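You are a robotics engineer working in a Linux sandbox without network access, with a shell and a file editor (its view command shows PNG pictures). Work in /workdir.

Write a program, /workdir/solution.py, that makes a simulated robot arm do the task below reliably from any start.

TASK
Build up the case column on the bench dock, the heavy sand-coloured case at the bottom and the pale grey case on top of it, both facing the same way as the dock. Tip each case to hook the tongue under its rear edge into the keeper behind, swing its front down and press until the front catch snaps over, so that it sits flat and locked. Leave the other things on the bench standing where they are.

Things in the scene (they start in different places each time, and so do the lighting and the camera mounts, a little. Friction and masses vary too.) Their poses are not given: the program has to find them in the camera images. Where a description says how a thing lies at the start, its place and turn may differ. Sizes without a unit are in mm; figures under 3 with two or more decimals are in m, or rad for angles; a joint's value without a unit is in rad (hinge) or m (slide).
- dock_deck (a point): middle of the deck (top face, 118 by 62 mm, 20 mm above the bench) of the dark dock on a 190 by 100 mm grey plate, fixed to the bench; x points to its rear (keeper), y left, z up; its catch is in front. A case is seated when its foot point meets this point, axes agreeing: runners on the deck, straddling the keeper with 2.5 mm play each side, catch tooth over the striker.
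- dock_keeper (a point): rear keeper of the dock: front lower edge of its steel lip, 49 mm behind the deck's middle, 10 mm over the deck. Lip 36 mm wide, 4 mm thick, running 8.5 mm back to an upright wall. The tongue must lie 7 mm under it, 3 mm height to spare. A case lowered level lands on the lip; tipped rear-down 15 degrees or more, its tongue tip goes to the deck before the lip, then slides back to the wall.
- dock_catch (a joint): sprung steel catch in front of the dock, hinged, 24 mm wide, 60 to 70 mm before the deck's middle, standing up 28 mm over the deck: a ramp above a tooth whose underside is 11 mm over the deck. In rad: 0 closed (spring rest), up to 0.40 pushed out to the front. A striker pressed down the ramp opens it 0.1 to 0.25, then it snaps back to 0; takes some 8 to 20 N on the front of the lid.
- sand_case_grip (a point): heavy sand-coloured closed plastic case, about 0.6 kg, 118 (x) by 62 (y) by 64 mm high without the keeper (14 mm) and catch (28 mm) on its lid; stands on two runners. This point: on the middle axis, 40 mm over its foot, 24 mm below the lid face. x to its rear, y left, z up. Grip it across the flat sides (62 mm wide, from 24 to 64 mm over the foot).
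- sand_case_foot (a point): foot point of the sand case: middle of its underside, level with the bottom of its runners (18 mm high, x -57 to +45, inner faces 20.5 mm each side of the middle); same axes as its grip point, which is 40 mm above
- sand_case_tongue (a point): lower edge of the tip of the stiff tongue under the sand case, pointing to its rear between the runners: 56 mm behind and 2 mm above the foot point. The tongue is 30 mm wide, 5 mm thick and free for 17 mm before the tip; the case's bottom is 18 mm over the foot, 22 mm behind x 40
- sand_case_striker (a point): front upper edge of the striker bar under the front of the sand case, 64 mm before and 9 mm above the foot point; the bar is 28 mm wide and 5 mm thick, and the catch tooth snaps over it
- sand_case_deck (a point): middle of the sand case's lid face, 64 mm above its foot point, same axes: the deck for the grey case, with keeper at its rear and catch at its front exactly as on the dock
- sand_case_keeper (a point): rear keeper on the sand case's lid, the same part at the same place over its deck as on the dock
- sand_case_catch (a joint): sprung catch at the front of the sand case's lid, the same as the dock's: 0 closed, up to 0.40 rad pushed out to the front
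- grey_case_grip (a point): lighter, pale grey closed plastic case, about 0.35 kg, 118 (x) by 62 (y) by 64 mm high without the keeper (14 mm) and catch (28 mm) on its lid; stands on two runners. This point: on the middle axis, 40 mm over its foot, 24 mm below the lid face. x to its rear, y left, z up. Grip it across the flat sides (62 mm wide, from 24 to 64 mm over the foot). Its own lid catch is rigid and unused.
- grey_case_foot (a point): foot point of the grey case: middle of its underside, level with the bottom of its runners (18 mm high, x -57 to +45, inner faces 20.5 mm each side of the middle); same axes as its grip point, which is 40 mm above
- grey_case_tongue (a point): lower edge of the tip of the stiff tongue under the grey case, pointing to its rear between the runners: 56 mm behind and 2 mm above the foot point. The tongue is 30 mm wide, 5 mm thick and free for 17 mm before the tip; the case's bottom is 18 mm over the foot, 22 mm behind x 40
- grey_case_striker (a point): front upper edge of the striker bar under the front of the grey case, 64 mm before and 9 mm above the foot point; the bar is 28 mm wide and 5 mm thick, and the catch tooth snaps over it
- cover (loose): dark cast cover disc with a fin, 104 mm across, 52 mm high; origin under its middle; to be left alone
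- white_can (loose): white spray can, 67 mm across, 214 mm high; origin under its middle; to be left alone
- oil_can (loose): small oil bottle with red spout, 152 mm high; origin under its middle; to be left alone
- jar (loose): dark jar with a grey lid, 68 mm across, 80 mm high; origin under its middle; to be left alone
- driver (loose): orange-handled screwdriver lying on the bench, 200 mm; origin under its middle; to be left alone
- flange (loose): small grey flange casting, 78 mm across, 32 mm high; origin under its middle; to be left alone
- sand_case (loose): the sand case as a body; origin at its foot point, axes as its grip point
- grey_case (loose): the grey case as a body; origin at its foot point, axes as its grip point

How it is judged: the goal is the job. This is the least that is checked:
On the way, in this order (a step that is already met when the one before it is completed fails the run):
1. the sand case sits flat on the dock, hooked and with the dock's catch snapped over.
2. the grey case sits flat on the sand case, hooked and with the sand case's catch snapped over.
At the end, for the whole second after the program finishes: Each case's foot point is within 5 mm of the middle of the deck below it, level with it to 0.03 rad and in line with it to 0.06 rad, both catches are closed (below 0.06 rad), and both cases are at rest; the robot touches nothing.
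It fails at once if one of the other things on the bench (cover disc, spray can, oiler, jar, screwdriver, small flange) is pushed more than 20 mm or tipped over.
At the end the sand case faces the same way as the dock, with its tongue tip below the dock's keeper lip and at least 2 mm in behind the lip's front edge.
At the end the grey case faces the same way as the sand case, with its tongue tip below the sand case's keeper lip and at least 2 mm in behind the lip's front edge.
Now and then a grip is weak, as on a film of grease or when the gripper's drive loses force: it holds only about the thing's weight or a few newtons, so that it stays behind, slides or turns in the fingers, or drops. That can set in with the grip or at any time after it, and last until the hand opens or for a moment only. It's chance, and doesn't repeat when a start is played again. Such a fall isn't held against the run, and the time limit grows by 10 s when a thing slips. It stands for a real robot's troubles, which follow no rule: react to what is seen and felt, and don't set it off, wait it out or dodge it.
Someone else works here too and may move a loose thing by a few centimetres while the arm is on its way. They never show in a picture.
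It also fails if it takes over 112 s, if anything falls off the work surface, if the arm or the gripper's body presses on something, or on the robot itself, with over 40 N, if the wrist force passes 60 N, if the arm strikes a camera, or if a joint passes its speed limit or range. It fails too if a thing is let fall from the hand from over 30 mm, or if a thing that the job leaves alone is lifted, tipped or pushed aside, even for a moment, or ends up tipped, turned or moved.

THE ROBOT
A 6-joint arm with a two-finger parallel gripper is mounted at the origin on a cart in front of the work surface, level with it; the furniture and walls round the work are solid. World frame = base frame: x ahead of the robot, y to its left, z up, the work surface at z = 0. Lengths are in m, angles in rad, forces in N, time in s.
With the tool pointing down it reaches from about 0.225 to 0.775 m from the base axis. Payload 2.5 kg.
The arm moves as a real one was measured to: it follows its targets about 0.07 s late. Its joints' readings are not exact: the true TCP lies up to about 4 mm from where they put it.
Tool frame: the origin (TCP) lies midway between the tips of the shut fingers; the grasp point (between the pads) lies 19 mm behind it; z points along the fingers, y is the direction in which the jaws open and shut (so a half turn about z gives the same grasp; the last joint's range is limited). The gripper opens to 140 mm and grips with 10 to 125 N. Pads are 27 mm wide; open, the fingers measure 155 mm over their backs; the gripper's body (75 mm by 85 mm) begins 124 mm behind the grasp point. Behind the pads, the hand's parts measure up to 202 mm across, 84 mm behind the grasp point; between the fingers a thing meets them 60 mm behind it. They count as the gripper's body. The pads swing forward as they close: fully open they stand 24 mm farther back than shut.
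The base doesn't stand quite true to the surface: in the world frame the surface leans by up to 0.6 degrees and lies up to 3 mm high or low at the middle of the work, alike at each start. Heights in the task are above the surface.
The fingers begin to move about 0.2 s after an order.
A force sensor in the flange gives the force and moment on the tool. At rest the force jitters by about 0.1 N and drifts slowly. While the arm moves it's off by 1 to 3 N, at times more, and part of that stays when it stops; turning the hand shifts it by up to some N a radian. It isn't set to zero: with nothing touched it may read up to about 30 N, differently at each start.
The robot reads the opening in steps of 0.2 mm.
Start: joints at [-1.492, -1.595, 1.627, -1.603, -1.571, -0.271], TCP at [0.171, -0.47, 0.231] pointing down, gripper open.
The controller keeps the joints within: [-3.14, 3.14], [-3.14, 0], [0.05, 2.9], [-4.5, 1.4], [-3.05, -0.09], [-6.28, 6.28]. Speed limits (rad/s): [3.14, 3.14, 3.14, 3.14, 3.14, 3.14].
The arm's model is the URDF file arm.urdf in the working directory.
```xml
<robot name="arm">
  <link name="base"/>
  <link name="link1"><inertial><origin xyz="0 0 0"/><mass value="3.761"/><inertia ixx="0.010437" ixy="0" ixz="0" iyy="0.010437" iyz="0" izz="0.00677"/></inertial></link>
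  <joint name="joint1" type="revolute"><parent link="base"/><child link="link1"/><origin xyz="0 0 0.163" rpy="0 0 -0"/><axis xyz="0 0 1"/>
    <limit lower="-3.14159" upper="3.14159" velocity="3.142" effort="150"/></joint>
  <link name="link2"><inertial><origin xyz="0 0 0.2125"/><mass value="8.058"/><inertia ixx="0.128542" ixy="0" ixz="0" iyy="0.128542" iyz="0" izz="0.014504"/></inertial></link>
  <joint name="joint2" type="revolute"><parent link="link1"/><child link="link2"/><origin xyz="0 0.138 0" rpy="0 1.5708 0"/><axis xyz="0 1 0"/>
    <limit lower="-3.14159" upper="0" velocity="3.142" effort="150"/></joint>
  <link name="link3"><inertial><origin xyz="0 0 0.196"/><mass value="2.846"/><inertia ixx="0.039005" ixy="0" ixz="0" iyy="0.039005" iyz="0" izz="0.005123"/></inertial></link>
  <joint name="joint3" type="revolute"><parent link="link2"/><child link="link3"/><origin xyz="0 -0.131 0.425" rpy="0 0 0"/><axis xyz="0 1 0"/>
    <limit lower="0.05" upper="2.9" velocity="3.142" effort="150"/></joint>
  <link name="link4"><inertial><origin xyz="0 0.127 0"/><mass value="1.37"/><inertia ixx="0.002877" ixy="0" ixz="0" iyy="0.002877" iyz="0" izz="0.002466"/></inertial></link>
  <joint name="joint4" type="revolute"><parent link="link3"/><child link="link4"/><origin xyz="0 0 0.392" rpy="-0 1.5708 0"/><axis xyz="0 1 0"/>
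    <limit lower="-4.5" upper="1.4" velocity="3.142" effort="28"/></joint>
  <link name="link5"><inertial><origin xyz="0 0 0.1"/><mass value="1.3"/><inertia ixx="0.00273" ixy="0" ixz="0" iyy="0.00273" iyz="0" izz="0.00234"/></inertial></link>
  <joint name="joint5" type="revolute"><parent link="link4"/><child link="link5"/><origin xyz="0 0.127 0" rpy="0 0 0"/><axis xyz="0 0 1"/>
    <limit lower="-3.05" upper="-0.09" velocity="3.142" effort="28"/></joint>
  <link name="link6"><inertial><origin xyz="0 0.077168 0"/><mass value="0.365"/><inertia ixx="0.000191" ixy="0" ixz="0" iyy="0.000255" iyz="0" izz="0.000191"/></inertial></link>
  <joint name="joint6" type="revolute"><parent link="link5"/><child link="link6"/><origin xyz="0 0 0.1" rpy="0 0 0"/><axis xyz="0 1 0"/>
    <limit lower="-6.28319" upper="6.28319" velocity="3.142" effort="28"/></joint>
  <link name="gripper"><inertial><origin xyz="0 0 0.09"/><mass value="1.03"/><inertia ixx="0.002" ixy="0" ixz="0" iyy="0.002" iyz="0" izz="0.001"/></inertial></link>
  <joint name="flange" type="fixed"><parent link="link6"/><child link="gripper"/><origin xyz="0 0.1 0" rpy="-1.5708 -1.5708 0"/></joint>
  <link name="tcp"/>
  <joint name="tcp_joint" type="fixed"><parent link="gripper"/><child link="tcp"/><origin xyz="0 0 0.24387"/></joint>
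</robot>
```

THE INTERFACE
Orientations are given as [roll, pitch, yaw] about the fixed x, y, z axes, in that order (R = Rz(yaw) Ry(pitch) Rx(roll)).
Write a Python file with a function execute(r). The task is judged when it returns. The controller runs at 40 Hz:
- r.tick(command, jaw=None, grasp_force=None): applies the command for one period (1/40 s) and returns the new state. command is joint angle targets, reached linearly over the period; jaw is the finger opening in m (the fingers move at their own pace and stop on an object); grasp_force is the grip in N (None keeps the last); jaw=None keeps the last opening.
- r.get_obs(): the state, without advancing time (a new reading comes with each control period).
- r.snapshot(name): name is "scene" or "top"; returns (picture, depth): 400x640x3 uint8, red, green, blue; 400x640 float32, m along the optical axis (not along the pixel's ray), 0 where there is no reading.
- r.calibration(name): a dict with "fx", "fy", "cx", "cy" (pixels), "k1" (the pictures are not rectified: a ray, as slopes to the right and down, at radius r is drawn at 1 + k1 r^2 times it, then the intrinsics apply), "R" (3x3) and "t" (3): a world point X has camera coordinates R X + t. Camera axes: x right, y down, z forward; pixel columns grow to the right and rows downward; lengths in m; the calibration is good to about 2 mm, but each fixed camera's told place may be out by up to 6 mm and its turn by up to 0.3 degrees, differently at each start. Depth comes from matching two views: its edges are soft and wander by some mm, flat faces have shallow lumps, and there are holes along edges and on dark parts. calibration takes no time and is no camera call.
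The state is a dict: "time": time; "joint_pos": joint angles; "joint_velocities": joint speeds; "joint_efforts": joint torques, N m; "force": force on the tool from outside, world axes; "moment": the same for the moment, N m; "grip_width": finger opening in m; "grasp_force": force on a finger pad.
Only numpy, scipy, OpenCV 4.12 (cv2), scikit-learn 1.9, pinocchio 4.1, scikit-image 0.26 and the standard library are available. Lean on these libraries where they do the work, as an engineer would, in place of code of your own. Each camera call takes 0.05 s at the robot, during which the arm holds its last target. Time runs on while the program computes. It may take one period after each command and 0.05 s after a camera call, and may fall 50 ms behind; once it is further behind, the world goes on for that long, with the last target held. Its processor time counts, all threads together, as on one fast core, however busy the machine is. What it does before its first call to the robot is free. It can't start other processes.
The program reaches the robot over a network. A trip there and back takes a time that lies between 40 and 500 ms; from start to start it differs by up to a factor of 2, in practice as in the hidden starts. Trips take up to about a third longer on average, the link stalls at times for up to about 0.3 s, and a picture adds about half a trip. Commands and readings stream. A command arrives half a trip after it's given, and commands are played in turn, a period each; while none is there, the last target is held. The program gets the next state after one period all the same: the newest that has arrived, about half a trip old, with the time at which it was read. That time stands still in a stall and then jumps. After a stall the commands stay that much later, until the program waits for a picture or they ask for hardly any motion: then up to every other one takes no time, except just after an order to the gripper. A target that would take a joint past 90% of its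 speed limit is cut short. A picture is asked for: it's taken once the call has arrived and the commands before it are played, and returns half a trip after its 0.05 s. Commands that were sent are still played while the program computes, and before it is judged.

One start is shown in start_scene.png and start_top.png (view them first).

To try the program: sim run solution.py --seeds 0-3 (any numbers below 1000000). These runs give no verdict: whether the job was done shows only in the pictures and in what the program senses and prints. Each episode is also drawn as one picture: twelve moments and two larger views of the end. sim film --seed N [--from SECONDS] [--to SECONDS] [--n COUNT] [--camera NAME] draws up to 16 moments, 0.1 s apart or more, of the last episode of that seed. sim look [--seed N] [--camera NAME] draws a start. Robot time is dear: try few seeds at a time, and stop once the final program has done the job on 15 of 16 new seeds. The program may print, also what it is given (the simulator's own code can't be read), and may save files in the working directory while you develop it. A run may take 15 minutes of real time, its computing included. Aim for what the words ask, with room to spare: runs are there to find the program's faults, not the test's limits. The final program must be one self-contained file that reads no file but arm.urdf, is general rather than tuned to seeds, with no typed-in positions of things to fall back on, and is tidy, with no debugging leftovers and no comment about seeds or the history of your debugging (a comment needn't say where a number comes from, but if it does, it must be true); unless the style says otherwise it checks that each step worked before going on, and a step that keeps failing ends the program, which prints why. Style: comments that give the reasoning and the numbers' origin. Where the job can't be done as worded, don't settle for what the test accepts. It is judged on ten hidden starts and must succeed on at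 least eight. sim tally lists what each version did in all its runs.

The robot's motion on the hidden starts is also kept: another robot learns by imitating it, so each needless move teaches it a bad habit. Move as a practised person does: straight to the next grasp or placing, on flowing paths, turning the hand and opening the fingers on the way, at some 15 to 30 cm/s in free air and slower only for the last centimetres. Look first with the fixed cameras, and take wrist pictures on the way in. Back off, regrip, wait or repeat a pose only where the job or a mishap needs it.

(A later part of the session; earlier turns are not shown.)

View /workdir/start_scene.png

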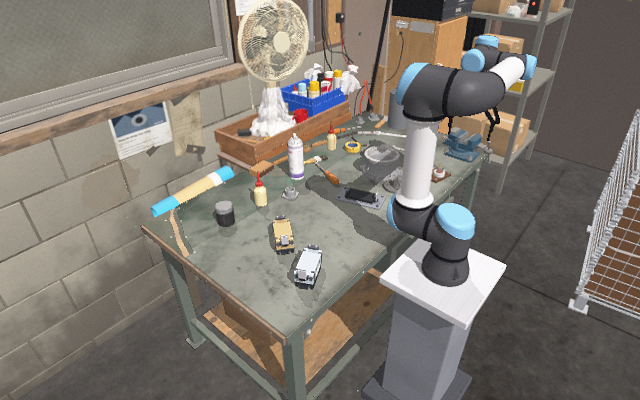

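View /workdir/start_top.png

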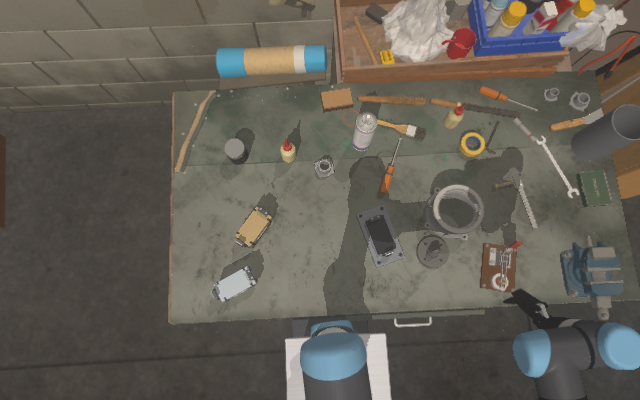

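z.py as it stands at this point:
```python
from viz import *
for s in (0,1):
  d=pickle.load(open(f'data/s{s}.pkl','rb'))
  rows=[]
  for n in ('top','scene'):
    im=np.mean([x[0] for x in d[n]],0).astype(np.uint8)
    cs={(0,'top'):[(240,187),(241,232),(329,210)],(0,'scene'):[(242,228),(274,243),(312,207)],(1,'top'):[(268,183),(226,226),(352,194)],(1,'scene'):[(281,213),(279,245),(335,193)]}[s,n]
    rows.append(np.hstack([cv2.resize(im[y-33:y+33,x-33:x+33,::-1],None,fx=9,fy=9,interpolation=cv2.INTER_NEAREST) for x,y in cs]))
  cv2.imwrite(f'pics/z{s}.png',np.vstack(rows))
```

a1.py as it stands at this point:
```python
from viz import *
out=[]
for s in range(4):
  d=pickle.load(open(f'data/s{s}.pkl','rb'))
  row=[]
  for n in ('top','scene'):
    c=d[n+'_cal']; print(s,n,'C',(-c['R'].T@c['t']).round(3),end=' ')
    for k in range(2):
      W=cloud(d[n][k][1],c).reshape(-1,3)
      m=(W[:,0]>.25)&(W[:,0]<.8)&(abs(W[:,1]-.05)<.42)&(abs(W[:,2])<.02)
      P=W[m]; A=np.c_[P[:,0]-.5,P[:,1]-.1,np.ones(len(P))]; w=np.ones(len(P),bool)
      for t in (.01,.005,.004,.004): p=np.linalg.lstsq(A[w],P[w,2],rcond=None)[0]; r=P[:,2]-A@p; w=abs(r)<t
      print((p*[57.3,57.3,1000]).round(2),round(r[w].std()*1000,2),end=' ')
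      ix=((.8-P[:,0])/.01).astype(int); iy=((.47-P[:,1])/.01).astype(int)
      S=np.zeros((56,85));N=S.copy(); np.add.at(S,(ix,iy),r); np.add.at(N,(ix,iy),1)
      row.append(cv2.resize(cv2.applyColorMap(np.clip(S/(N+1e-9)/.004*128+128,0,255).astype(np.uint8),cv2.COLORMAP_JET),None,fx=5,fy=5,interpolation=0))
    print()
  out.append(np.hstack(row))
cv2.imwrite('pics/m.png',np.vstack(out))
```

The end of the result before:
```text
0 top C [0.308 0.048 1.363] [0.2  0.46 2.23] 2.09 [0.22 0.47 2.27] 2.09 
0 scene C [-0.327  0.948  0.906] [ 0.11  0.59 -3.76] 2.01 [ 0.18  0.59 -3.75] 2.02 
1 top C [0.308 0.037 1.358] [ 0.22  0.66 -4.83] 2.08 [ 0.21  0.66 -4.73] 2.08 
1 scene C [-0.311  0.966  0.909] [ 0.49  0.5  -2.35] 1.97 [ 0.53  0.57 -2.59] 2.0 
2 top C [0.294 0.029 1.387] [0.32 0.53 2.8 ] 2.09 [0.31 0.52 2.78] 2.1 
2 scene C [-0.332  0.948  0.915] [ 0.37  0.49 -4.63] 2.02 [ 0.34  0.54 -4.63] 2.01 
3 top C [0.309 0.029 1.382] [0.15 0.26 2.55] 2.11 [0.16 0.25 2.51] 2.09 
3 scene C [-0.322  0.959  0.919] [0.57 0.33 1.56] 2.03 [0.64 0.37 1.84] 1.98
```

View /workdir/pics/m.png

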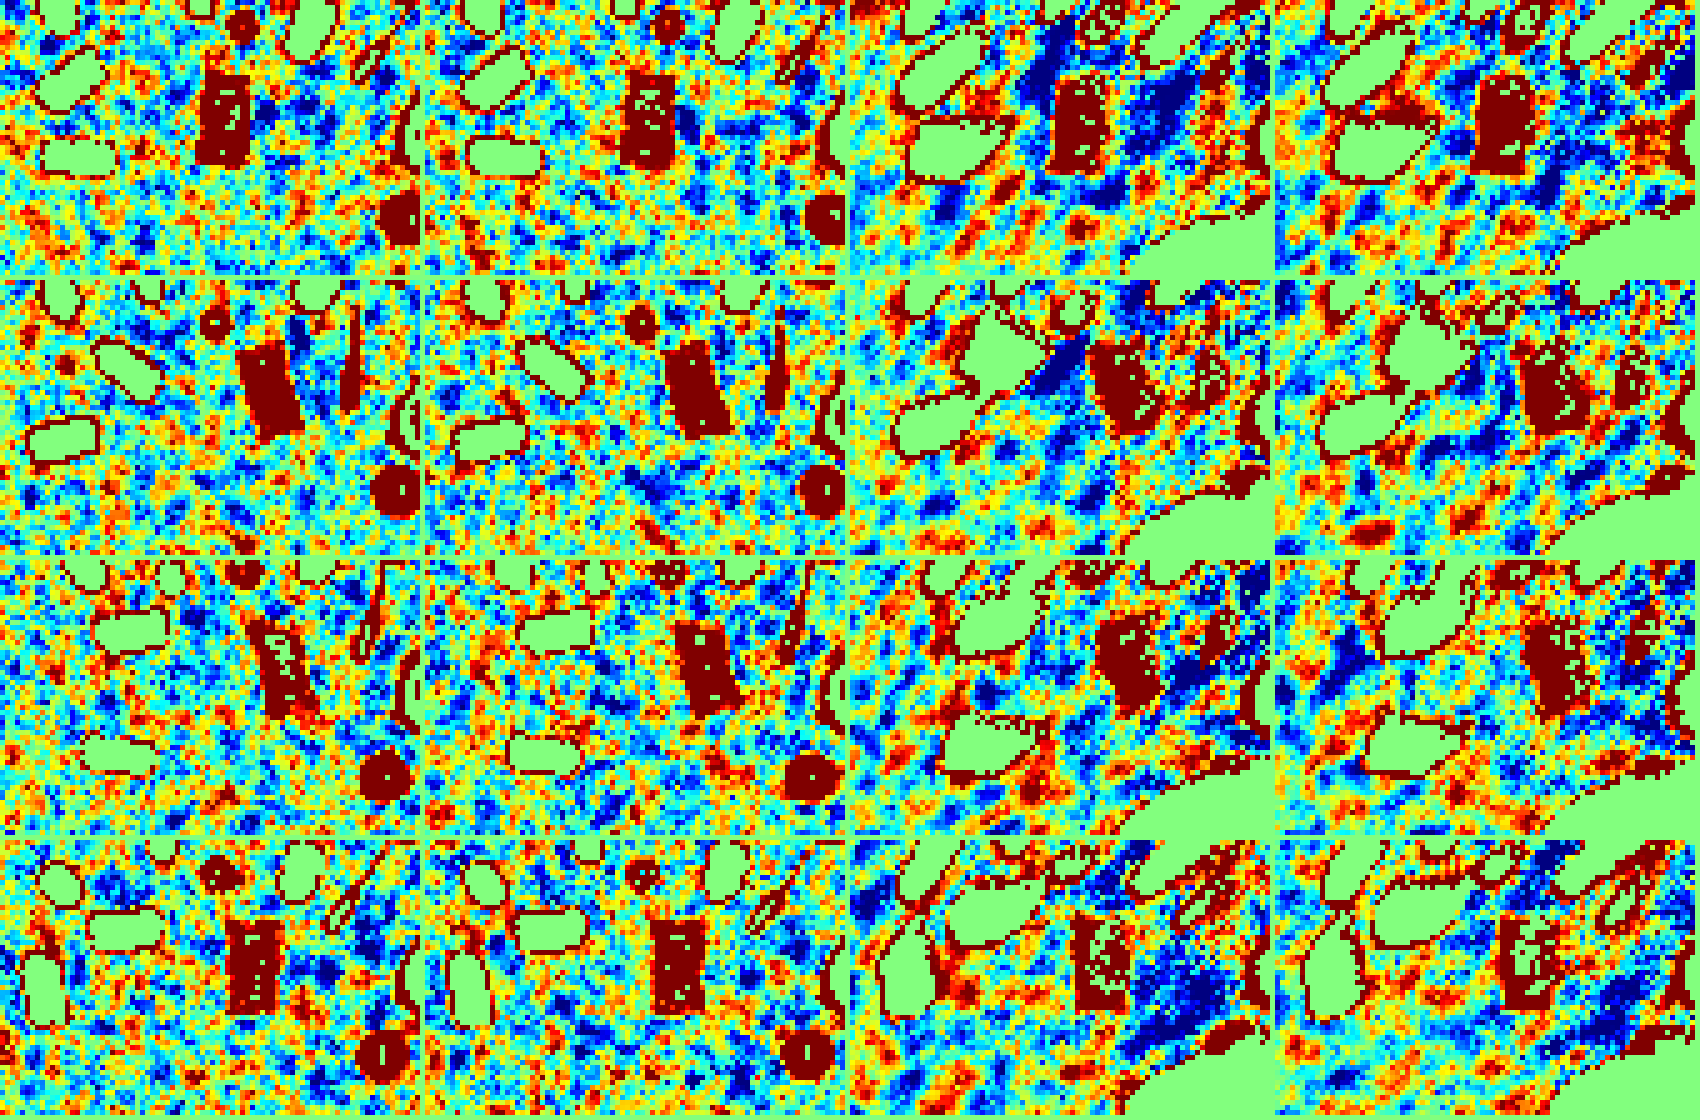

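```bash
cd /workdir; cat > p_vision.py <<'E'
import cv2
import numpy as np
import pinocchio as pin
from scipy.ndimage import map_coordinates
from scipy.optimize import least_squares
from scipy.spatial.transform import Rotation

cv2.setNumThreads(1)
MM = 1e-3


class Failure(Exception):
    """A step that cannot be done; the message says why."""


# ---------------------------------------------------------------- poses (4 x 4 matrices)

def pose(xyz=(0, 0, 0), rpy=(0, 0, 0)):
    T = np.eye(4)
    T[:3, :3] = pin.rpy.rpyToMatrix(*map(float, rpy))
    T[:3, 3] = xyz
    return T


def pose_from(v):
    """Pose from a shift and a rotation vector."""
    T = np.eye(4)
    T[:3, :3] = pin.exp3(np.asarray(v[3:], float))
    T[:3, 3] = v[:3]
    return T


def difference(A, B):
    """Shift and rotation vector of pose B, in the axes of pose A."""
    D = inv(A) @ B
    return np.r_[D[:3, 3], pin.log3(D[:3, :3])]


def apply(T, points):
    return np.asarray(points) @ T[:3, :3].T + T[:3, 3]


def yaw_of(T):
    return np.arctan2(T[1, 0], T[0, 0])


def wrap(angle):
    return (angle + np.pi) % (2 * np.pi) - np.pi


inv = np.linalg.inv
HALF_TURN = pose(rpy=(0, 0, np.pi))


# ---------------------------------------------------------------- the parts, from the task's figures

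HALF_LENGTH, HALF_WIDTH = 59 * MM, 31 * MM      # of a lid and of the dock's deck
CASE_HEIGHT = 64 * MM
DOCK_HEIGHT = 20 * MM
PLATE_HEIGHT = 4 * MM                           # estimated from the depth pictures

# Both shapes are fitted in their deck frame (middle of the top face, x to the rear).
# Boxes are (low corner, high corner); the first is the one that carries the deck.
KEEPER_BOX = [(49, -18, 0), (61, 18, 14)]
CATCH_BOX = [(-70, -12, -12), (-60, 12, 28)]
CASE_BOXES = MM * np.array([[(-59, -31, -46), (59, 31, 0)], KEEPER_BOX, CATCH_BOX,
                            [(-57, -29, -64), (45, 29, -46)]])
DOCK_BOXES = MM * np.array([[(-59, -31, -16), (59, 31, 0)], KEEPER_BOX, CATCH_BOX,
                            [(-95, -50, -20), (95, 50, -16)]])


def cast_rays(boxes, origin, rays):
    """First hit of each ray: distance (in ray lengths, inf for none), box and face axis."""
    steps = 1 / np.where(np.abs(rays) < 1e-9, 1e-9, rays)
    a = (boxes[:, None, 0] - origin) * steps
    b = (boxes[:, None, 1] - origin) * steps
    entry = np.minimum(a, b)
    near, far = entry.max(2), np.maximum(a, b).min(2)
    near[near > far] = np.inf
    box, each = near.argmin(0), np.arange(len(rays))
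    return near[box, each], box, entry[box, each].argmax(1)


def surface_distance(boxes, points):
    """Signed distance of each point from the union of the boxes."""
    d = np.abs(points - boxes.mean(1)[:, None]) - (boxes[:, 1] - boxes[:, 0])[:, None] / 2
    return (np.linalg.norm(np.maximum(d, 0), axis=2) + np.minimum(d.max(2), 0)).min(0)


# ---------------------------------------------------------------- cameras

class Camera:
    def __init__(self, calibration):
        c = calibration
        self.K = np.array([[c["fx"], 0, c["cx"]], [0, c["fy"], c["cy"]], [0, 0, 1]])
        self.k1 = c["k1"]
        to_camera = np.eye(4)
        to_camera[:3, :3], to_camera[:3, 3] = c["R"], c["t"]
        self.pose = inv(to_camera)
        slopes = cv2.initInverseRectificationMap(self.K, np.array([self.k1, 0, 0, 0]), None,
                                                 np.eye(3), (640, 400), cv2.CV_32FC1)
        self.rays = np.dstack([*slopes, np.ones((400, 640), np.float32)])

    def project(self, points):
        p = (points - self.pose[:3, 3]) @ self.pose[:3, :3]
        slopes = p[..., :2] / p[..., 2:]
        slopes = slopes * (1 + self.k1 * (slopes ** 2).sum(-1, keepdims=True))
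        return slopes * self.K.diagonal()[:2] + self.K[:2, 2]


class View:
    """One colour and depth picture."""

    def __init__(self, camera, picture, depth):
        self.camera, self.depth = camera, depth
        self.colour = picture.astype(np.float32)

    def points(self, frame, window=np.s_[:, :]):
        """The depth readings as points in the given frame (NaN where there is none)."""
        depth = np.where(self.depth[window] > 0, self.depth[window], np.nan)
        T = (inv(frame) @ self.camera.pose).astype(np.float32)
        return cv2.transform(self.camera.rays[window] * depth[..., None], T[:3])

    def window(self, deck, margin):
        """The rectangle of pixels round a case or dock at this pose."""
        half = np.array([0.075, 0.035, 0.05]) + margin
        corners = (np.indices((2, 2, 2)).reshape(3, -1).T * 2 - 1) * half - (0, 0, 0.02)
        uv = self.camera.project(apply(deck, corners))
        (u0, v0), (u1, v1) = np.clip([uv.min(0), uv.max(0) + 1], 0, (640, 400)).astype(int)
        return np.s_[min(v0, 398):max(v1, 2), min(u0, 638):max(u1, 2)]

    def sample(self, uv):
        uv = uv.astype(np.float32)
        flat = uv.reshape(-1, uv.shape[-2], 2)
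        colours = cv2.remap(self.colour, flat, None, cv2.INTER_LINEAR, borderMode=cv2.BORDER_REPLICATE)
        return colours.reshape(*uv.shape[:-1], 3)

    def render(self, boxes, deck, window):
        T = inv(deck) @ self.camera.pose
        rays = self.camera.rays[window]
        hits = cast_rays(boxes, T[:3, 3], rays.reshape(-1, 3) @ T[:3, :3].T)
        return [h.reshape(rays.shape[:2]) for h in hits]


def bench_plane(view):
    """Frame on the bench top as this camera sees it, at the middle of the arm's reach."""
    p = view.points(np.eye(4), np.s_[::2, ::2]).reshape(-1, 3)
    reach = np.hypot(p[:, 0], p[:, 1])
    p = p[(p[:, 0] > 0.25) & (reach < 0.8) & (np.abs(p[:, 1]) < 0.45) & (np.abs(p[:, 2]) < 0.025)]
    A = np.c_[p[:, 0] - 0.5, p[:, 1], np.ones(len(p))]
    flat = np.ones(len(p), bool)
    for tolerance in MM * np.array([10, 6, 4, 4, 4]):
        plane = np.linalg.lstsq(A[flat], p[flat, 2], rcond=None)[0]
        flat = np.abs(A @ plane - p[:, 2]) < tolerance
    return pose((0.5, 0, plane[2]), (plane[1], -plane[0], 0))


def has_colour(name, rgb):
    """Rough colour classes, loose enough for tinted light and for shadow."""
    warmth = (rgb[..., 0] - rgb[..., 2]) / (rgb.max(-1) + 1)
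    brightness = rgb.mean(-1)
    if name == "sand":
        return (warmth > 0.24) & (brightness > 55)
    if name == "grey":
        return (np.abs(warmth) < 0.24) & (brightness > 85)
    return brightness < 105


def boxes_of(name):
    return DOCK_BOXES if name == "dock" else CASE_BOXES


def detect(name, view, bench):
    """Rough deck pose (front and rear not yet told apart) from the view from above, or None."""
    p = view.points(bench)
    low, high = (0.011, 0.04) if name == "dock" else (0.042, 0.2)
    world = view.points(np.eye(4))
    mask = ((p[..., 2] > low) & (p[..., 2] < high) & has_colour(name, view.colour)
            & (world[..., 0] > 0.15) & (np.hypot(world[..., 0], world[..., 1]) < 0.8))
    mask = cv2.morphologyEx(mask.astype(np.uint8), cv2.MORPH_CLOSE, np.ones((2, 2)), anchor=(0, 0))
    mask = cv2.morphologyEx(mask, cv2.MORPH_OPEN, np.ones((5, 5)))
    count, labels, stats, _ = cv2.connectedComponentsWithStats(mask, connectivity=4)
    best, least = None, 0.03
    for i in np.flatnonzero((stats[:, 4] > 300) & (stats[:, 4] < 2000)):
        patch = p[labels == i]
        patch = patch[np.isfinite(patch[:, 0])]
        middle = patch.mean(0)
        _, spread, axes = np.linalg.svd(patch - middle, full_matrices=False)
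        # An evenly covered rectangle's side is sqrt(12) standard deviations long.
        size = spread * np.sqrt(12 / len(patch))
        error = abs(size[0] - 0.11) + abs(size[1] - 0.06) + size[2] / 2
        if error < least:
            z = axes[2] * np.sign(axes[2, 2])
            T = pose(middle)
            T[:3, :3] = np.c_[axes[0], np.cross(z, axes[0]), z]
            best, least = bench @ T, error
    return best


def deck_pixels(view, name, deck, window):
    """Modelled depth, and the mask of the pixels that should show the deck face."""
    depth, box, axis = view.render(boxes_of(name), deck, window)
    return depth, np.isfinite(depth) & (box == 0) & (axis == 2)


def deck_colour(view, name, deck):
    """Median colour of the visible part of the deck face, or None if it is hidden."""
    window = view.window(deck, 0)
    depth, face = deck_pixels(view, name, deck, window)
    face &= (np.abs(view.depth[window] - depth) < 0.015) & has_colour(name, view.colour[window])
    return np.median(view.colour[window][face], axis=0) if face.sum() > 30 else None


def outline(name, eye):
    """Short pieces of the visible outline, as (start, end, a direction pointing out).

    The stretches under the keeper, the catch and a case's straps (x = 45 mm) are left out."""
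    pieces = []
    for side in (-1, 1):
        # The dock's walls are as dark as its deck, so a wall that faces the camera ends at its foot.
        z = -16 if name == "dock" and side * eye[1] > HALF_WIDTH else 0
        starts = np.arange(-54, 54, 12) if name == "dock" else [-58, *np.arange(-39, 39, 13), 50]
        for x in starts:
            length = 12 if name == "dock" else 13 if abs(x) < 45 else 8
            pieces.append([(x, 31 * side, z), (x + length, 31 * side, z), (0, side, 0)])
        z = -16 if name == "dock" and side * eye[0] > HALF_LENGTH else 0
        for y in (-29, 21):
            pieces.append([(59 * side, y, z), (59 * side, y + 8, z), (side, 0, 0)])
    return MM * np.array(pieces, float)


def find_edges(view, name, deck, colour, reach):
    """Where the deck's colour ends, searched `reach` pixels either side of the modelled outline.

    Returns points of the outline (deck frame), their normals in the picture and the distance
    along each normal at which the edge was seen."""
    eye = (inv(deck) @ view.camera.pose)[:3, 3]
    start, end, out = outline(name, eye).transpose(1, 0, 2)
    middle = (start + end) / 2
    along = view.camera.project(apply(deck, np.linspace(start, end, 5, axis=1)))
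    centre, tangent = along[:, 2], along[:, -1] - along[:, 0]
    normal = np.c_[-tangent[:, 1], tangent[:, 0]] / np.linalg.norm(tangent, axis=1)[:, None]
    outward = view.camera.project(apply(deck, middle + out)) - centre
    normal *= np.sign((normal * outward).sum(1))[:, None]
    step = 0.25
    offsets = np.arange(-reach - 1.5, reach + 1.5 + step / 2, step)
    profile = view.sample(along[:, :, None] + offsets[:, None] * normal[:, None, None]).mean(1)
    unlike = np.linalg.norm(profile - colour, axis=2)

    u, v = np.clip(centre, 0, (639, 399)).round().astype(int).T
    expected = apply(inv(view.camera.pose) @ deck, middle)[:, 2]
    hidden = (view.depth[v, u] > 0) & (view.depth[v, u] < expected - 0.025)
    hidden |= cast_rays(boxes_of(name)[1:3], eye, middle - eye)[0] < 0.999

    # An edge is blurred over about 2.5 pixels: it lies where the rise over that span is half done.
    span = int(2.5 / step)
    kept, seen = [], []
    for i in np.flatnonzero(~hidden):
        rise = unlike[i, span:] - unlike[i, :-span]
        rise[unlike[i, :-span] > 0.35 * unlike[i, span:]] = 0
        k = np.argmax(np.minimum(rise, 60) * np.exp(-(offsets[span // 2:-span // 2] / (2 * reach)) ** 2))
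        if rise[k] < 18:
            continue
        ramp = np.maximum.accumulate(unlike[i, k:k + span + 1])
        kept.append(i)
        seen.append(np.interp((ramp[0] + ramp[-1]) / 2, ramp, offsets[k:k + span + 1]))
    return middle[kept], normal[kept], (centre[kept] * normal[kept]).sum(1) + seen


def surface_points(view, name, deck, margin):
    """World points of the thing's colour that lie within `margin` of its modelled body."""
    window = view.window(deck, margin)
    p = view.points(deck, window)
    keep = has_colour(name, view.colour[window])
    # Readings along a colour edge are smeared between near and far.
    keep = cv2.erode(keep.astype(np.uint8), np.ones((3, 3))).astype(bool) & np.isfinite(p[..., 0])
    p = p[keep]
    p = p[np.abs(surface_distance(boxes_of(name)[:1], p)) < margin]
    return apply(deck, p[::1 + len(p) // 250])


def fit(name, views, guess, sigma):
    """Refine a deck pose, given a guess and its uncertainty (shift and turn in its own axes).

    Depth, whose lumps are some 2 mm high, draws the model in; the outline in the colour pictures,
    good to a fraction of a pixel, then fixes it. Returns the pose and the number of outline
    pieces that agree with it in each view."""
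    body, sigma = boxes_of(name)[:1], np.asarray(sigma)
    x, agree = np.zeros(6), [0] * len(views)
    for margin, reach in ((0.02, 0), (0.01, 2.5), (0.007, 1.5), (0.007, 1.0)):
        deck = guess @ pose_from(x * sigma)
        cloud = np.vstack([surface_points(v, name, deck, margin) for v in views])
        edges = []
        for i, view in enumerate(views if reach else ()):
            colour = deck_colour(view, name, deck)
            if colour is not None:
                edges.append((i, *find_edges(view, name, deck, colour, reach)))

        def edge_errors(T):
            return [(views[i].camera.project(apply(T, p)) * n).sum(1) - d for i, p, n, d in edges]

        def residuals(x):
            T = guess @ pose_from(x * sigma)
            # A lump spans some 30 readings, so together they count as about one.
            depth = np.tanh(surface_distance(body, apply(inv(T), cloud)) / (5 * MM)) * 0.5
            lines = [np.arcsinh(e / 0.3) for e in edge_errors(T)]
            return np.concatenate([x, depth, *lines])

        x = least_squares(residuals, x, method="lm", xtol=1e-2, ftol=1e-3, max_nfev=60).x
    deck = guess @ pose_from(x * sigma)
    for (i, *_), errors in zip(edges, edge_errors(deck)):
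        agree[i] = int((np.abs(errors) < 0.6).sum())
    return deck, agree


def rear_evidence(name, views, deck):
    """Positive if keeper and catch are seen where this pose has them, negative if swapped."""
    total = 0.0
    for view in views:
        colour = deck_colour(view, name, deck)
        if colour is None:
            continue
        window = view.window(deck, 0)
        p = view.points(deck, window)
        unlike = np.linalg.norm(view.colour[window] - colour, axis=2)
        for sign, T in ((1, deck), (-1, deck @ HALF_TURN)):
            depth, box, _ = view.render(boxes_of(name), T, window)
            steel = np.isfinite(depth) & ((box == 1) | (box == 2))
            total += sign * np.nansum(np.clip((depth - view.depth[window])[steel & (view.depth[window] > 0)] / -0.03 + 0.5, -0.5, 0.5))
    return total


RESTING = (0.01, 0.01, 1e-4, 1e-4, 1e-4, 0.1)
FREE = (0.01, 0.01, 0.01, 0.1, 0.1, 0.1)


def laid_flat(deck, bench, height):
    """The pose put level at the given height over the bench."""
    T = inv(bench) @ deck
    return bench @ pose((T[0, 3], T[1, 3], height), (0, 0, yaw_of(T)))
E
cat > t1.py <<'E'
from p_vision import *
import pickle,time,sys
np.set_printoptions(precision=2,suppress=True,linewidth=160)
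def draw(view,name,deck,Z=8,R=32):
    c=view.camera.project(deck[:3,3]).astype(int)
    im=cv2.getRectSubPix(view.colour,(2*R+1,2*R+1),(float(c[0]),float(c[1])))[...,::-1].astype(np.uint8)
    im=cv2.resize(im,None,fx=Z,fy=Z,interpolation=0)
    f=lambda uv:tuple(((uv-c+R+.5)*Z).astype(int))
    for b in boxes_of(name):
        C=np.array([[b[i][0],b[j][1],b[1][2]] for i,j in ((0,0),(0,1),(1,1),(1,0))])
        uv=view.camera.project(apply(deck,C))
        if b[1][2]>-.03:
          for k in range(4): cv2.line(im,f(uv[k]),f(uv[k-1]),(0,255,0),1)
    col=deck_colour(view,name,deck)
    if col is not None:
        p,n,d=find_edges(view,name,deck,col,1.0); uv=view.camera.project(apply(deck,p))
        for a in uv+n*(d-(uv*n).sum(1))[:,None]: cv2.circle(im,f(a),2,(0,0,255),-1)
    return im
if __name__=="__main__":
  rows=[]
  for s in range(4):
    d=pickle.load(open(f'data/s{s}.pkl','rb'))
    for k in range(2):
      t=time.process_time()
      V=[View(Camera(d[n+'_cal']),*d[n][k]) for n in ('top','scene')]
      B=[bench_plane(v) for v in V]; V[1].camera.pose=B[0]@inv(B[1])@V[1].camera.pose
      row=[]
      for name in ('dock','sand','grey'):
        g=detect(name,V[0],B[0]); g=laid_flat(g,B[0],DOCK_HEIGHT if name=='dock' else CASE_HEIGHT)
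        a,na=fit(name,V[:1],g,RESTING); b,nb=fit(name,V[1:],a,RESTING)
        e=rear_evidence(name,V[:1],a),rear_evidence(name,V[1:],b)
        if sum(e)<0: a=a@HALF_TURN;b=b@HALF_TURN
        a,na=fit(name,V[:1],a,RESTING); b,nb=fit(name,V[1:],b,RESTING)
        print(s,k,name,a[:2,3]*1000,round(np.degrees(yaw_of(a)),2),na,nb,'d',(b-a)[:2,3]*1000,round(np.degrees(wrap(yaw_of(b)-yaw_of(a))),2),np.array(e))
        row+=[draw(V[0],name,a,5,30),draw(V[1],name,b,5,30)]
      print(time.process_time()-t)
    rows.append(np.hstack(row))
  cv2.imwrite('pics/m.png',np.vstack(rows))
E
OMP_NUM_THREADS=1 python t1.py
```

View /workdir/pics/m.png

```text
0 0 dock [560.12  21.9 ] -6.06 [22] [18] d [-8.85 -3.67] 1.57 [ -0.12 -13.16]
0 0 sand [479.81 303.88] -94.73 [19] [15] d [-11.    -1.99] -0.56 [3.65 3.09]
Traceback (most recent call last):
  File "/workdir/t1.py", line 29, in <module>
    g=detect(name,V[0],B[0]); g=laid_flat(g,B[0],DOCK_HEIGHT if name=='dock' else CASE_HEIGHT)
                                ~~~~~~~~~^^^^^^^^^^^^^^^^^^^^^^^^^^^^^^^^^^^^^^^^^^^^^^^^^^^^^
  File "/workdir/p_vision.py", line 339, in laid_flat
    T = inv(bench) @ deck
        ~~~~~~~~~~~^~~~~~
ValueError: matmul: Input operand 1 does not have enough dimensions (has 0, gufunc core with signature (n?,k),(k,m?)->(n?,m?) requires 1)
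```

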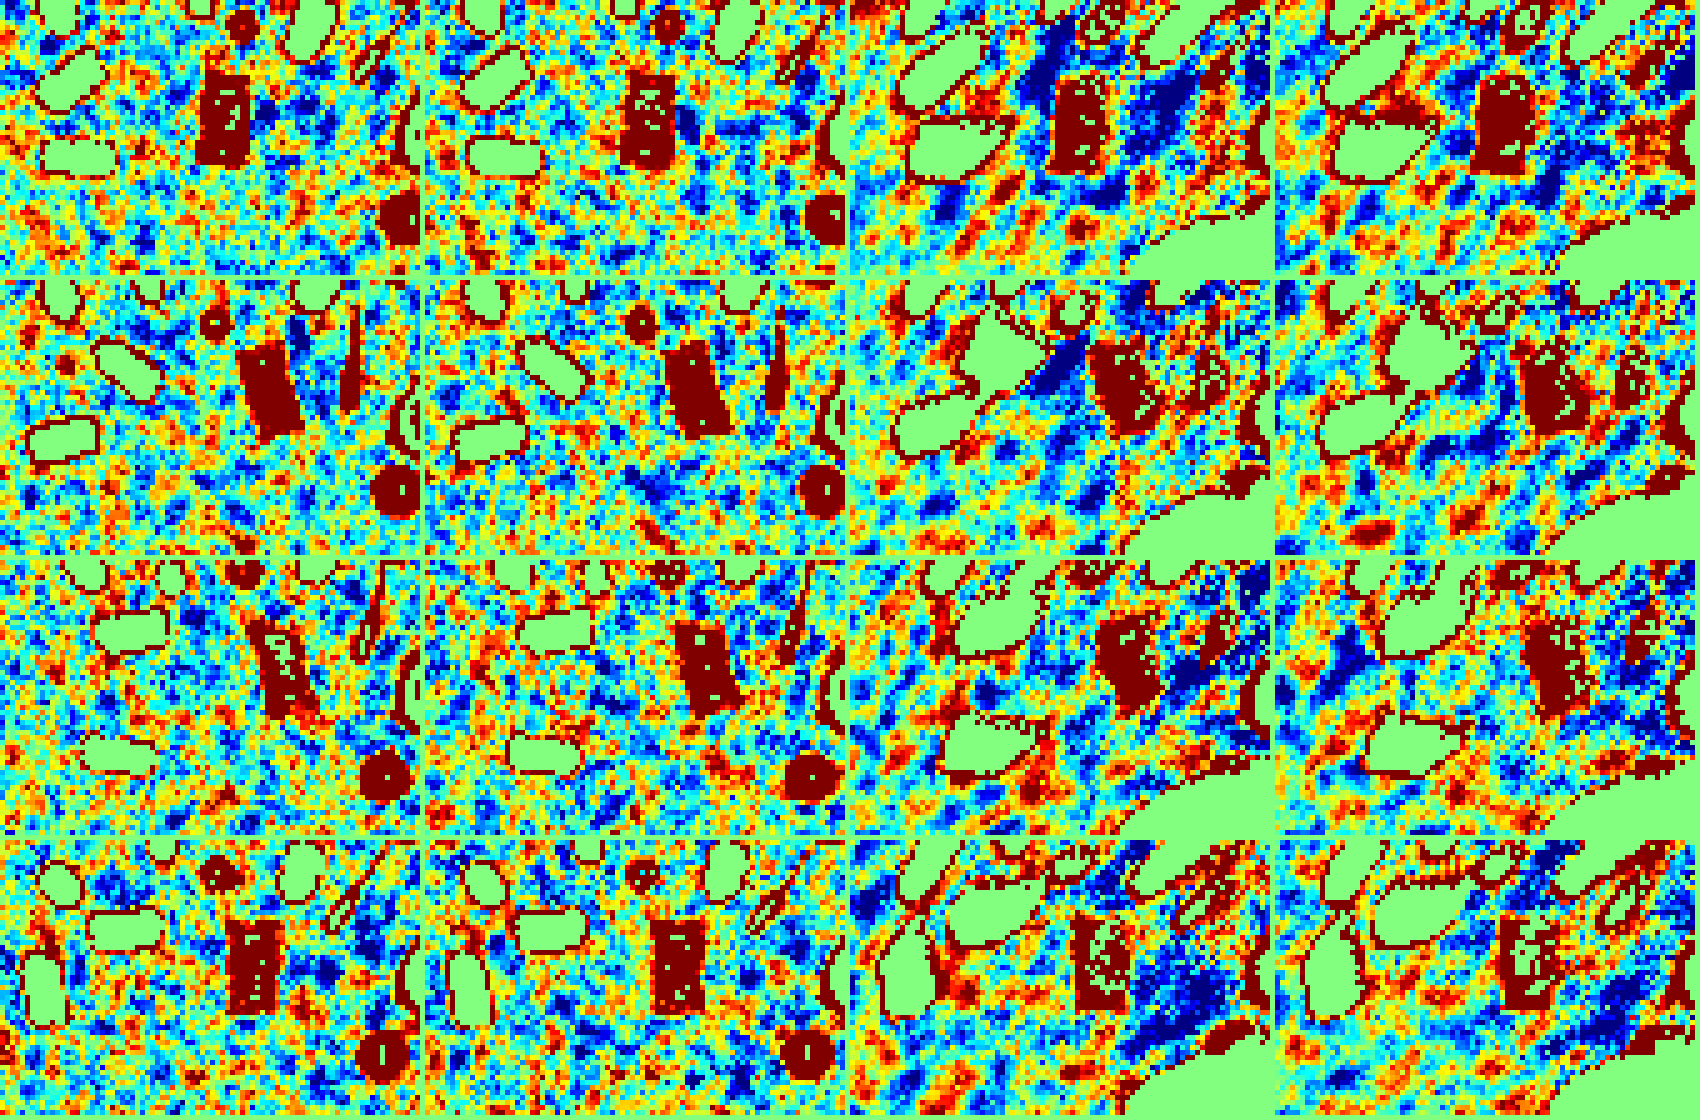

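```bash
cd /workdir; python - <<'E'
s=open('p_vision.py').read()
a=s.index("        middle = patch.mean(0)\n"); b=s.index("        # An evenly covered")
s=s[:a]+'''        # Peel off the walls and the smeared rim, to leave the flat top.
        top = patch[patch[:, 2] > np.percentile(patch[:, 2], 30)]
        for _ in range(4):
            middle = top.mean(0)
            _, spread, axes = np.linalg.svd(top - middle, full_matrices=False)
            size = spread * np.sqrt(12 / len(top))
            top = patch[np.abs((patch - middle) @ axes[2]) < 7 * MM]
'''+s[b:]
s=s.replace('''        # An evenly covered rectangle's side is sqrt(12) standard deviations long.
        size = spread * np.sqrt(12 / len(patch))
        error = abs(size[0] - 0.11) + abs(size[1] - 0.06) + size[2] / 2''','''        error = abs(size[0] - 0.11) + abs(size[1] - 0.06)''')
s=s.replace("            size = spread * np","            # An evenly covered rectangle's side is sqrt(12) standard deviations long.\n            size = spread * np")
a=s.index("    total = 0.0\n"); b=s.index("RESTING =")
s=s[:a]+'''    total = np.zeros(2)
    for view in views:
        colour = deck_colour(view, name, deck)
        if colour is None:
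            continue
        window = view.window(deck, 0)
        unlike = np.linalg.norm(view.colour[window] - colour, axis=2) > 0.2 * np.linalg.norm(colour)
        p = view.points(deck, window)
        # Only the catch stands more than 14 mm over the deck.
        tall = (p[..., 2] > 0.012) & (p[..., 2] < 0.035) & (np.abs(p[..., 1]) < 0.016)
        models = [deck_pixels(view, name, T, window) for T in (deck, deck @ HALF_TURN)]
        for sign, (_, face), (_, other) in ((1, *models), (-1, *models[::-1])):
            total[0] += sign * (unlike[other & ~face] - 0.5).sum()
            total[1] += sign * (tall & (np.abs(p[..., 0] + sign * 0.065) < 0.012)).sum()
    return total


'''+s[b:]
open('p_vision.py','w').write(s)
E
sed -i 's/if sum(e)<0/if np.sum(e)<0/; s/np.array(e))/np.array(e).ravel())/' t1.py
OMP_NUM_THREADS=1 python t1.py
```

View /workdir/pics/m.png

```text
0 0 dock [560.12  21.9 ] -6.07 [22] [17] d [-8.85 -3.66] 1.57 [-25.   -6.   -7.5 -16. ]
0 0 sand [479.8 303.9] 85.25 [19] [16] d [-10.97  -1.9 ] -0.51 [-35.5 -17.  -20.5  -9. ]
0 0 grey [629.02 315.82] -54.82 [19] [20] d [-11.72  -0.92] 0.39 [-34.5  -2.   -5.5 -30. ]
0.39521425699999996
0 1 dock [560.14  21.91] -6.01 [22] [18] d [-8.99 -3.37] 1.73 [-25.  -8.  -5. -19.]
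0 1 sand [479.6  304.21] 85.06 [19] [16] d [-10.84  -2.05] -0.23 [-33.  -16.  -20.5  -7. ]
0 1 grey [629.02 315.92] -54.91 [19] [19] d [-11.89  -0.94] 0.21 [-33.5  -3.   -5.5 -26. ]
0.3731840060000001
1 0 dock [578.53 -68.7 ] 15.3 [22] [19] d [ 5.65 -2.32] 0.16 [-31.  -13.  -11.5  -7. ]
1 0 sand [607.24 200.34] -126.99 [20] [18] d [ 4.02 -2.92] -0.45 [29.  -3.  18.5  0. ]
1 0 grey [473.66 333.71] 104.77 [20] [19] d [ 5.13 -4.42] -0.34 [35.5 11.  13.5  5. ]
0.382932842
1 1 dock [578.5  -68.71] 15.28 [22] [19] d [ 6.19 -2.79] 0.24 [-29.5 -16.  -10.5  -8. ]
1 1 sand [607.52 200.69] -127.07 [20] [18] d [ 3.91 -3.13] -0.28 [30.   3.  18.5  0. ]
1 1 grey [473.68 333.66] 104.77 [20] [20] d [ 5.07 -4.11] -0.02 [35. 13. 14.  8.]
0.37539970600000006
2 0 dock [587.36 -95.48] 14.79 [22] [19] d [-7.43  8.74] 1.08 [-29.  -8.  -8.   3.]
2 0 sand [406.43 229.76] 81.76 [18] [18] d [-8.78  8.79] -1.01 [-36. -14. -23.   4.]
2 0 grey [645.82 196.53] -79.08 [19] [17] d [-10.35  11.95] -0.42 [-15.   6.   3. -12.]
0.3572038430000002
2 1 dock [587.2  -94.95] 14.4 [22] [19] d [-7.23  8.05] 1.38 [-28.5 -13.  -10.   -9. ]
2 1 sand [406.44 229.79] 81.77 [18] [18] d [-9.    8.93] -0.99 [-36.  -15.  -22.5   4. ]
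2 1 grey [645.76 196.59] -79.05 [19] [14] d [-10.53  12.64] -0.51 [-13.5   3.   -2.  -15. ]
0.3621910800000001
3 0 dock [546.74 -34.3 ] 2.92 [22] [19] d [6.   4.28] 1.17 [-15.  -8. -10.  -7.]
3 0 sand [610.96 215.83] 95.78 [19] [16] d [3.48 6.77] -0.06 [34.  16.  12.5  4. ]
3 0 grey [487.02 370.33] -169.13 [19] [18] d [4.06 7.04] -0.22 [28.  2. 17. -5.]
0.353726843
3 1 dock [546.77 -34.31] 2.91 [22] [19] d [5.63 4.6 ] 1.28 [-15.   -6.   -8.5 -12. ]
3 1 sand [611.27 216.5 ] 95.58 [15] [17] d [2.78 6.58] 0.29 [34.  9. 13.  6.]
3 1 grey [487.5  370.59] -168.99 [20] [18] d [3.3  7.13] -0.3 [28.   1.  16.5  4. ]
0.359111392
```

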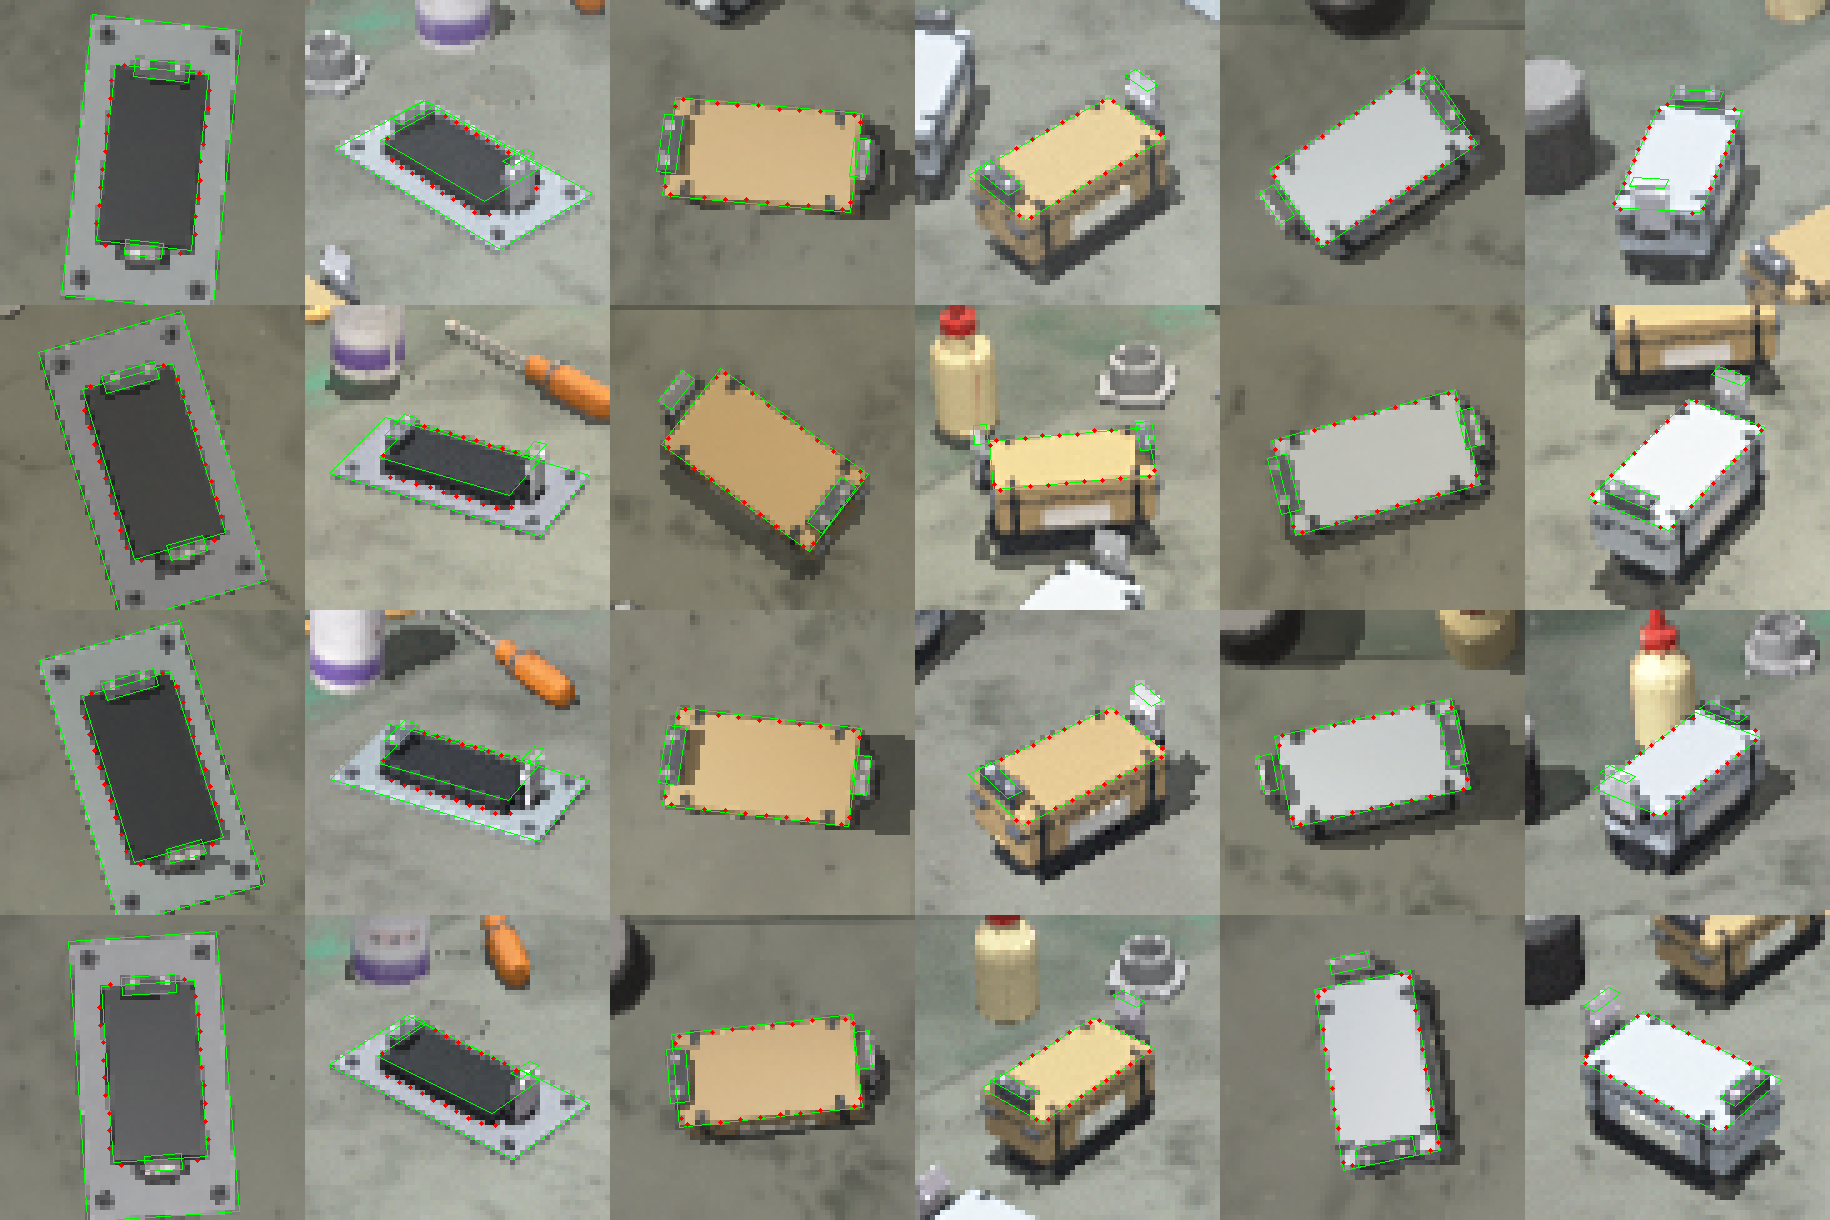

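```bash
cd /workdir; cat > p_exp.py <<'E'

import pickle
DT=1/40
class Arm:
    def __init__(s,r):
        s.r=r; s.m=pin.buildModelFromUrdf("arm.urdf"); s.d=s.m.createData(); s.f=s.m.getFrameId("tcp")
        s.obs=r.get_obs(); s.q=np.array(s.obs["joint_pos"]); s.T=s.fk(s.q); s.log=[]; s.tag=''
    def fk(s,q):
        pin.framesForwardKinematics(s.m,s.d,np.asarray(q)); return s.d.oMf[s.f].homogeneous.copy()
    def ik(s,T,q):
        for _ in range(20):
            e=difference(s.fk(q),T)
            if np.abs(e).max()<1e-6: break
            q=q+np.linalg.solve(pin.computeFrameJacobian(s.m,s.d,q,s.f),e)
        return q
    def step(s,T,**k):
        s.q=s.ik(T,s.q); s.T=T; s.obs=s.r.tick(s.q,**k); s.log.append((s.tag,T,s.fk(s.obs['joint_pos']),s.obs))
    def move(s,T,dur,**k):
        A=s.T; w=pin.log3(A[:3,:3].T@T[:3,:3]); n=int(dur/DT)
        for i in range(1,n+1):
            u=i/n; u=u**3*(10-15*u+6*u*u); X=A@pose_from(np.r_[0,0,0,w*u]); X[:3,3]=A[:3,3]+(T-A)[:3,3]*u; s.step(X,**k)
    def wait(s,t,**k):
        for _ in range(int(t/DT)): s.step(s.T,**k)
def execute(r):
    cams=[Camera(r.calibration(n)) for n in ("top","scene")]; arm=Arm(r); pics=[]
    def look(tag):
        raw=[r.snapshot(n) for n in ("top","scene")]
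        pics.append((tag,raw,arm.T.copy(),[c.pose.copy() for c in cams])); return [View(c,*x) for c,x in zip(cams,raw)]
    V=look('start'); B=[bench_plane(v) for v in V]; bench=B[0]@pose_from(difference(*B)/2)
    for c,b in zip(cams,B): c.pose=bench@inv(b)@c.pose
    P={};sh=[]
    for name in ('dock','sand','grey'):
        g=laid_flat(detect(name,V[0],bench),bench,DOCK_HEIGHT if name=='dock' else CASE_HEIGHT)
        a,_=fit(name,V[:1],g,RESTING); b,_=fit(name,V[1:],a,RESTING); sh.append((b-a)[:3,3])
        if rear_evidence(name,V[:1],a).sum()+rear_evidence(name,V[1:],b).sum()<0: a=a@HALF_TURN
        P[name]=a
    sh=np.mean(sh,0); cams[0].pose[:3,3]+=sh/2; cams[1].pose[:3,3]-=sh/2
    for T in P.values(): T[:3,3]+=sh/2
    G=pose((0,0,-0.043),(np.pi,0,0))
    if abs(wrap(yaw_of(P['sand']@G)-yaw_of(arm.T)))>np.pi/2: G=G@HALF_TURN
    up=lambda T,h: pose((0,0,h))@T
    try:
        arm.tag='go'; mid=arm.T.copy(); mid[:3,3]=(.45,-.1,.23); arm.move(mid,2,jaw=.1)
        arm.move(up(P['sand']@G,.09),2); arm.wait(.2); look('hover')
        arm.move(P['sand']@G,1.2); arm.tag='close'; arm.wait(1.5,jaw=0,grasp_force=80)
        arm.tag='lift'; arm.move(up(arm.T,.12),1)
        TIP=np.array([.056,0,.002-.064])
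        def at(x,z,deg): return P['dock']@pose((x,0,z),(0,np.radians(deg),0))@pose(-TIP)@G
        arm.move(at(.04,.1,18),2.5); arm.move(at(.04,.025,18),1); arm.wait(.2); V=look('t18')
        for dg in (26,): arm.move(at(.04,.025,dg),.6); arm.wait(.2); look('t26')
        arm.move(at(.04,.025,18),.6)
        g=at(.04,.025,18)@inv(G); a,n=fit('sand',V,g,(.008,.008,.005,.01,.03,.01)); print('held',difference(g,a),n)
        G=inv(a)@at(.04,.025,18)
        arm.move(at(.041,.005,18),1); arm.wait(.5); f0=arm.obs['force']; arm.tag='down'; z=.005
        while z>-.005 and arm.obs['force'][2]-f0[2]<4: z-=.004*DT; arm.step(at(.041,z,18))
        arm.tag='held'; arm.wait(.6)
        z+=.0018; arm.move(at(.041,z,18),.3); arm.wait(.4); x=.041; arm.tag='slide'; print('z',z)
        while x<.062 and ((arm.obs['force']-f0)@P['dock'][:3,0]>-7): x+=(.012 if x<.052 else .004)*DT; arm.step(at(x,z,18))
        arm.tag='held2'; arm.wait(.6); print('x',x); x-=.002; arm.move(at(x,z,18),.3); arm.wait(.2); look('hooked')
        arm.tag='swing'
        for dg in np.arange(18,-1,-.15):
            th=np.radians(dg); arm.step(at(x,z+max(0,.002*np.cos(th)-.011*np.sin(th)),dg))
            if np.linalg.norm(arm.obs['force']-f0)>35: break
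        arm.tag='held3'; arm.wait(.6); look('pressed'); arm.tag='open'; arm.wait(1,jaw=.1); arm.move(up(arm.T,.12),1); 
        arm.move(pose((0,.25,0))@arm.T,1.2);look('end')
    finally:
        pickle.dump(dict(log=arm.log,pics=pics,P=P,G=G,cal=[r.calibration(n) for n in ("top","scene")]),open('data/exp.pkl','wb'))
E
cat p_vision.py p_exp.py > exp.py; sim run exp.py --seeds 1
cat > t2.py <<'E'
from t1 import *
d=pickle.load(open('data/exp.pkl','rb')); cams=[Camera(c) for c in d['cal']]
ims=[]
for tag,raw,T,cp in d['pics'][1:]:
    col=[]
    for c,x,p in zip(cams,raw,cp):
        c.pose=p; u=c.project(T[:3,3] if tag!='end' else d['P']['dock'][:3,3])
        col.append(cv2.resize(cv2.getRectSubPix(x[0],(75,75),(int(u[0]),int(u[1])-8))[...,::-1],None,fx=6,fy=6,interpolation=0))
    ims.append(np.vstack(col))
cv2.imwrite('pics/m.png',np.vstack([np.hstack(ims[:3]),np.hstack(ims[3:])]))
D=d['P']['dock']; L=d['log']; f0=[l for l in L if l[0]=='down'][0][3]
for i,(tag,Tc,Tm,o) in enumerate(L):
    if tag in('go',) or i%3: continue
    if tag=='lift' and i%15: continue
    tip=lambda T: apply(inv(D)@T@inv(d['G']),[.056,0,-.062])*1000
    print(i,tag,round(o['time'],3),tip(Tc),tip(Tm),round(np.degrees(pin.rpy.matrixToRpy((inv(D)@Tm@inv(d['G']))[:3,:3])[1]),1),(o['force']-f0['force'])@D[:3,:3],(o['moment']-f0['moment'])@D[:3,:3],round(o['grip_width']*1000,1),round(o['grasp_force']))
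E
python t2.py
```

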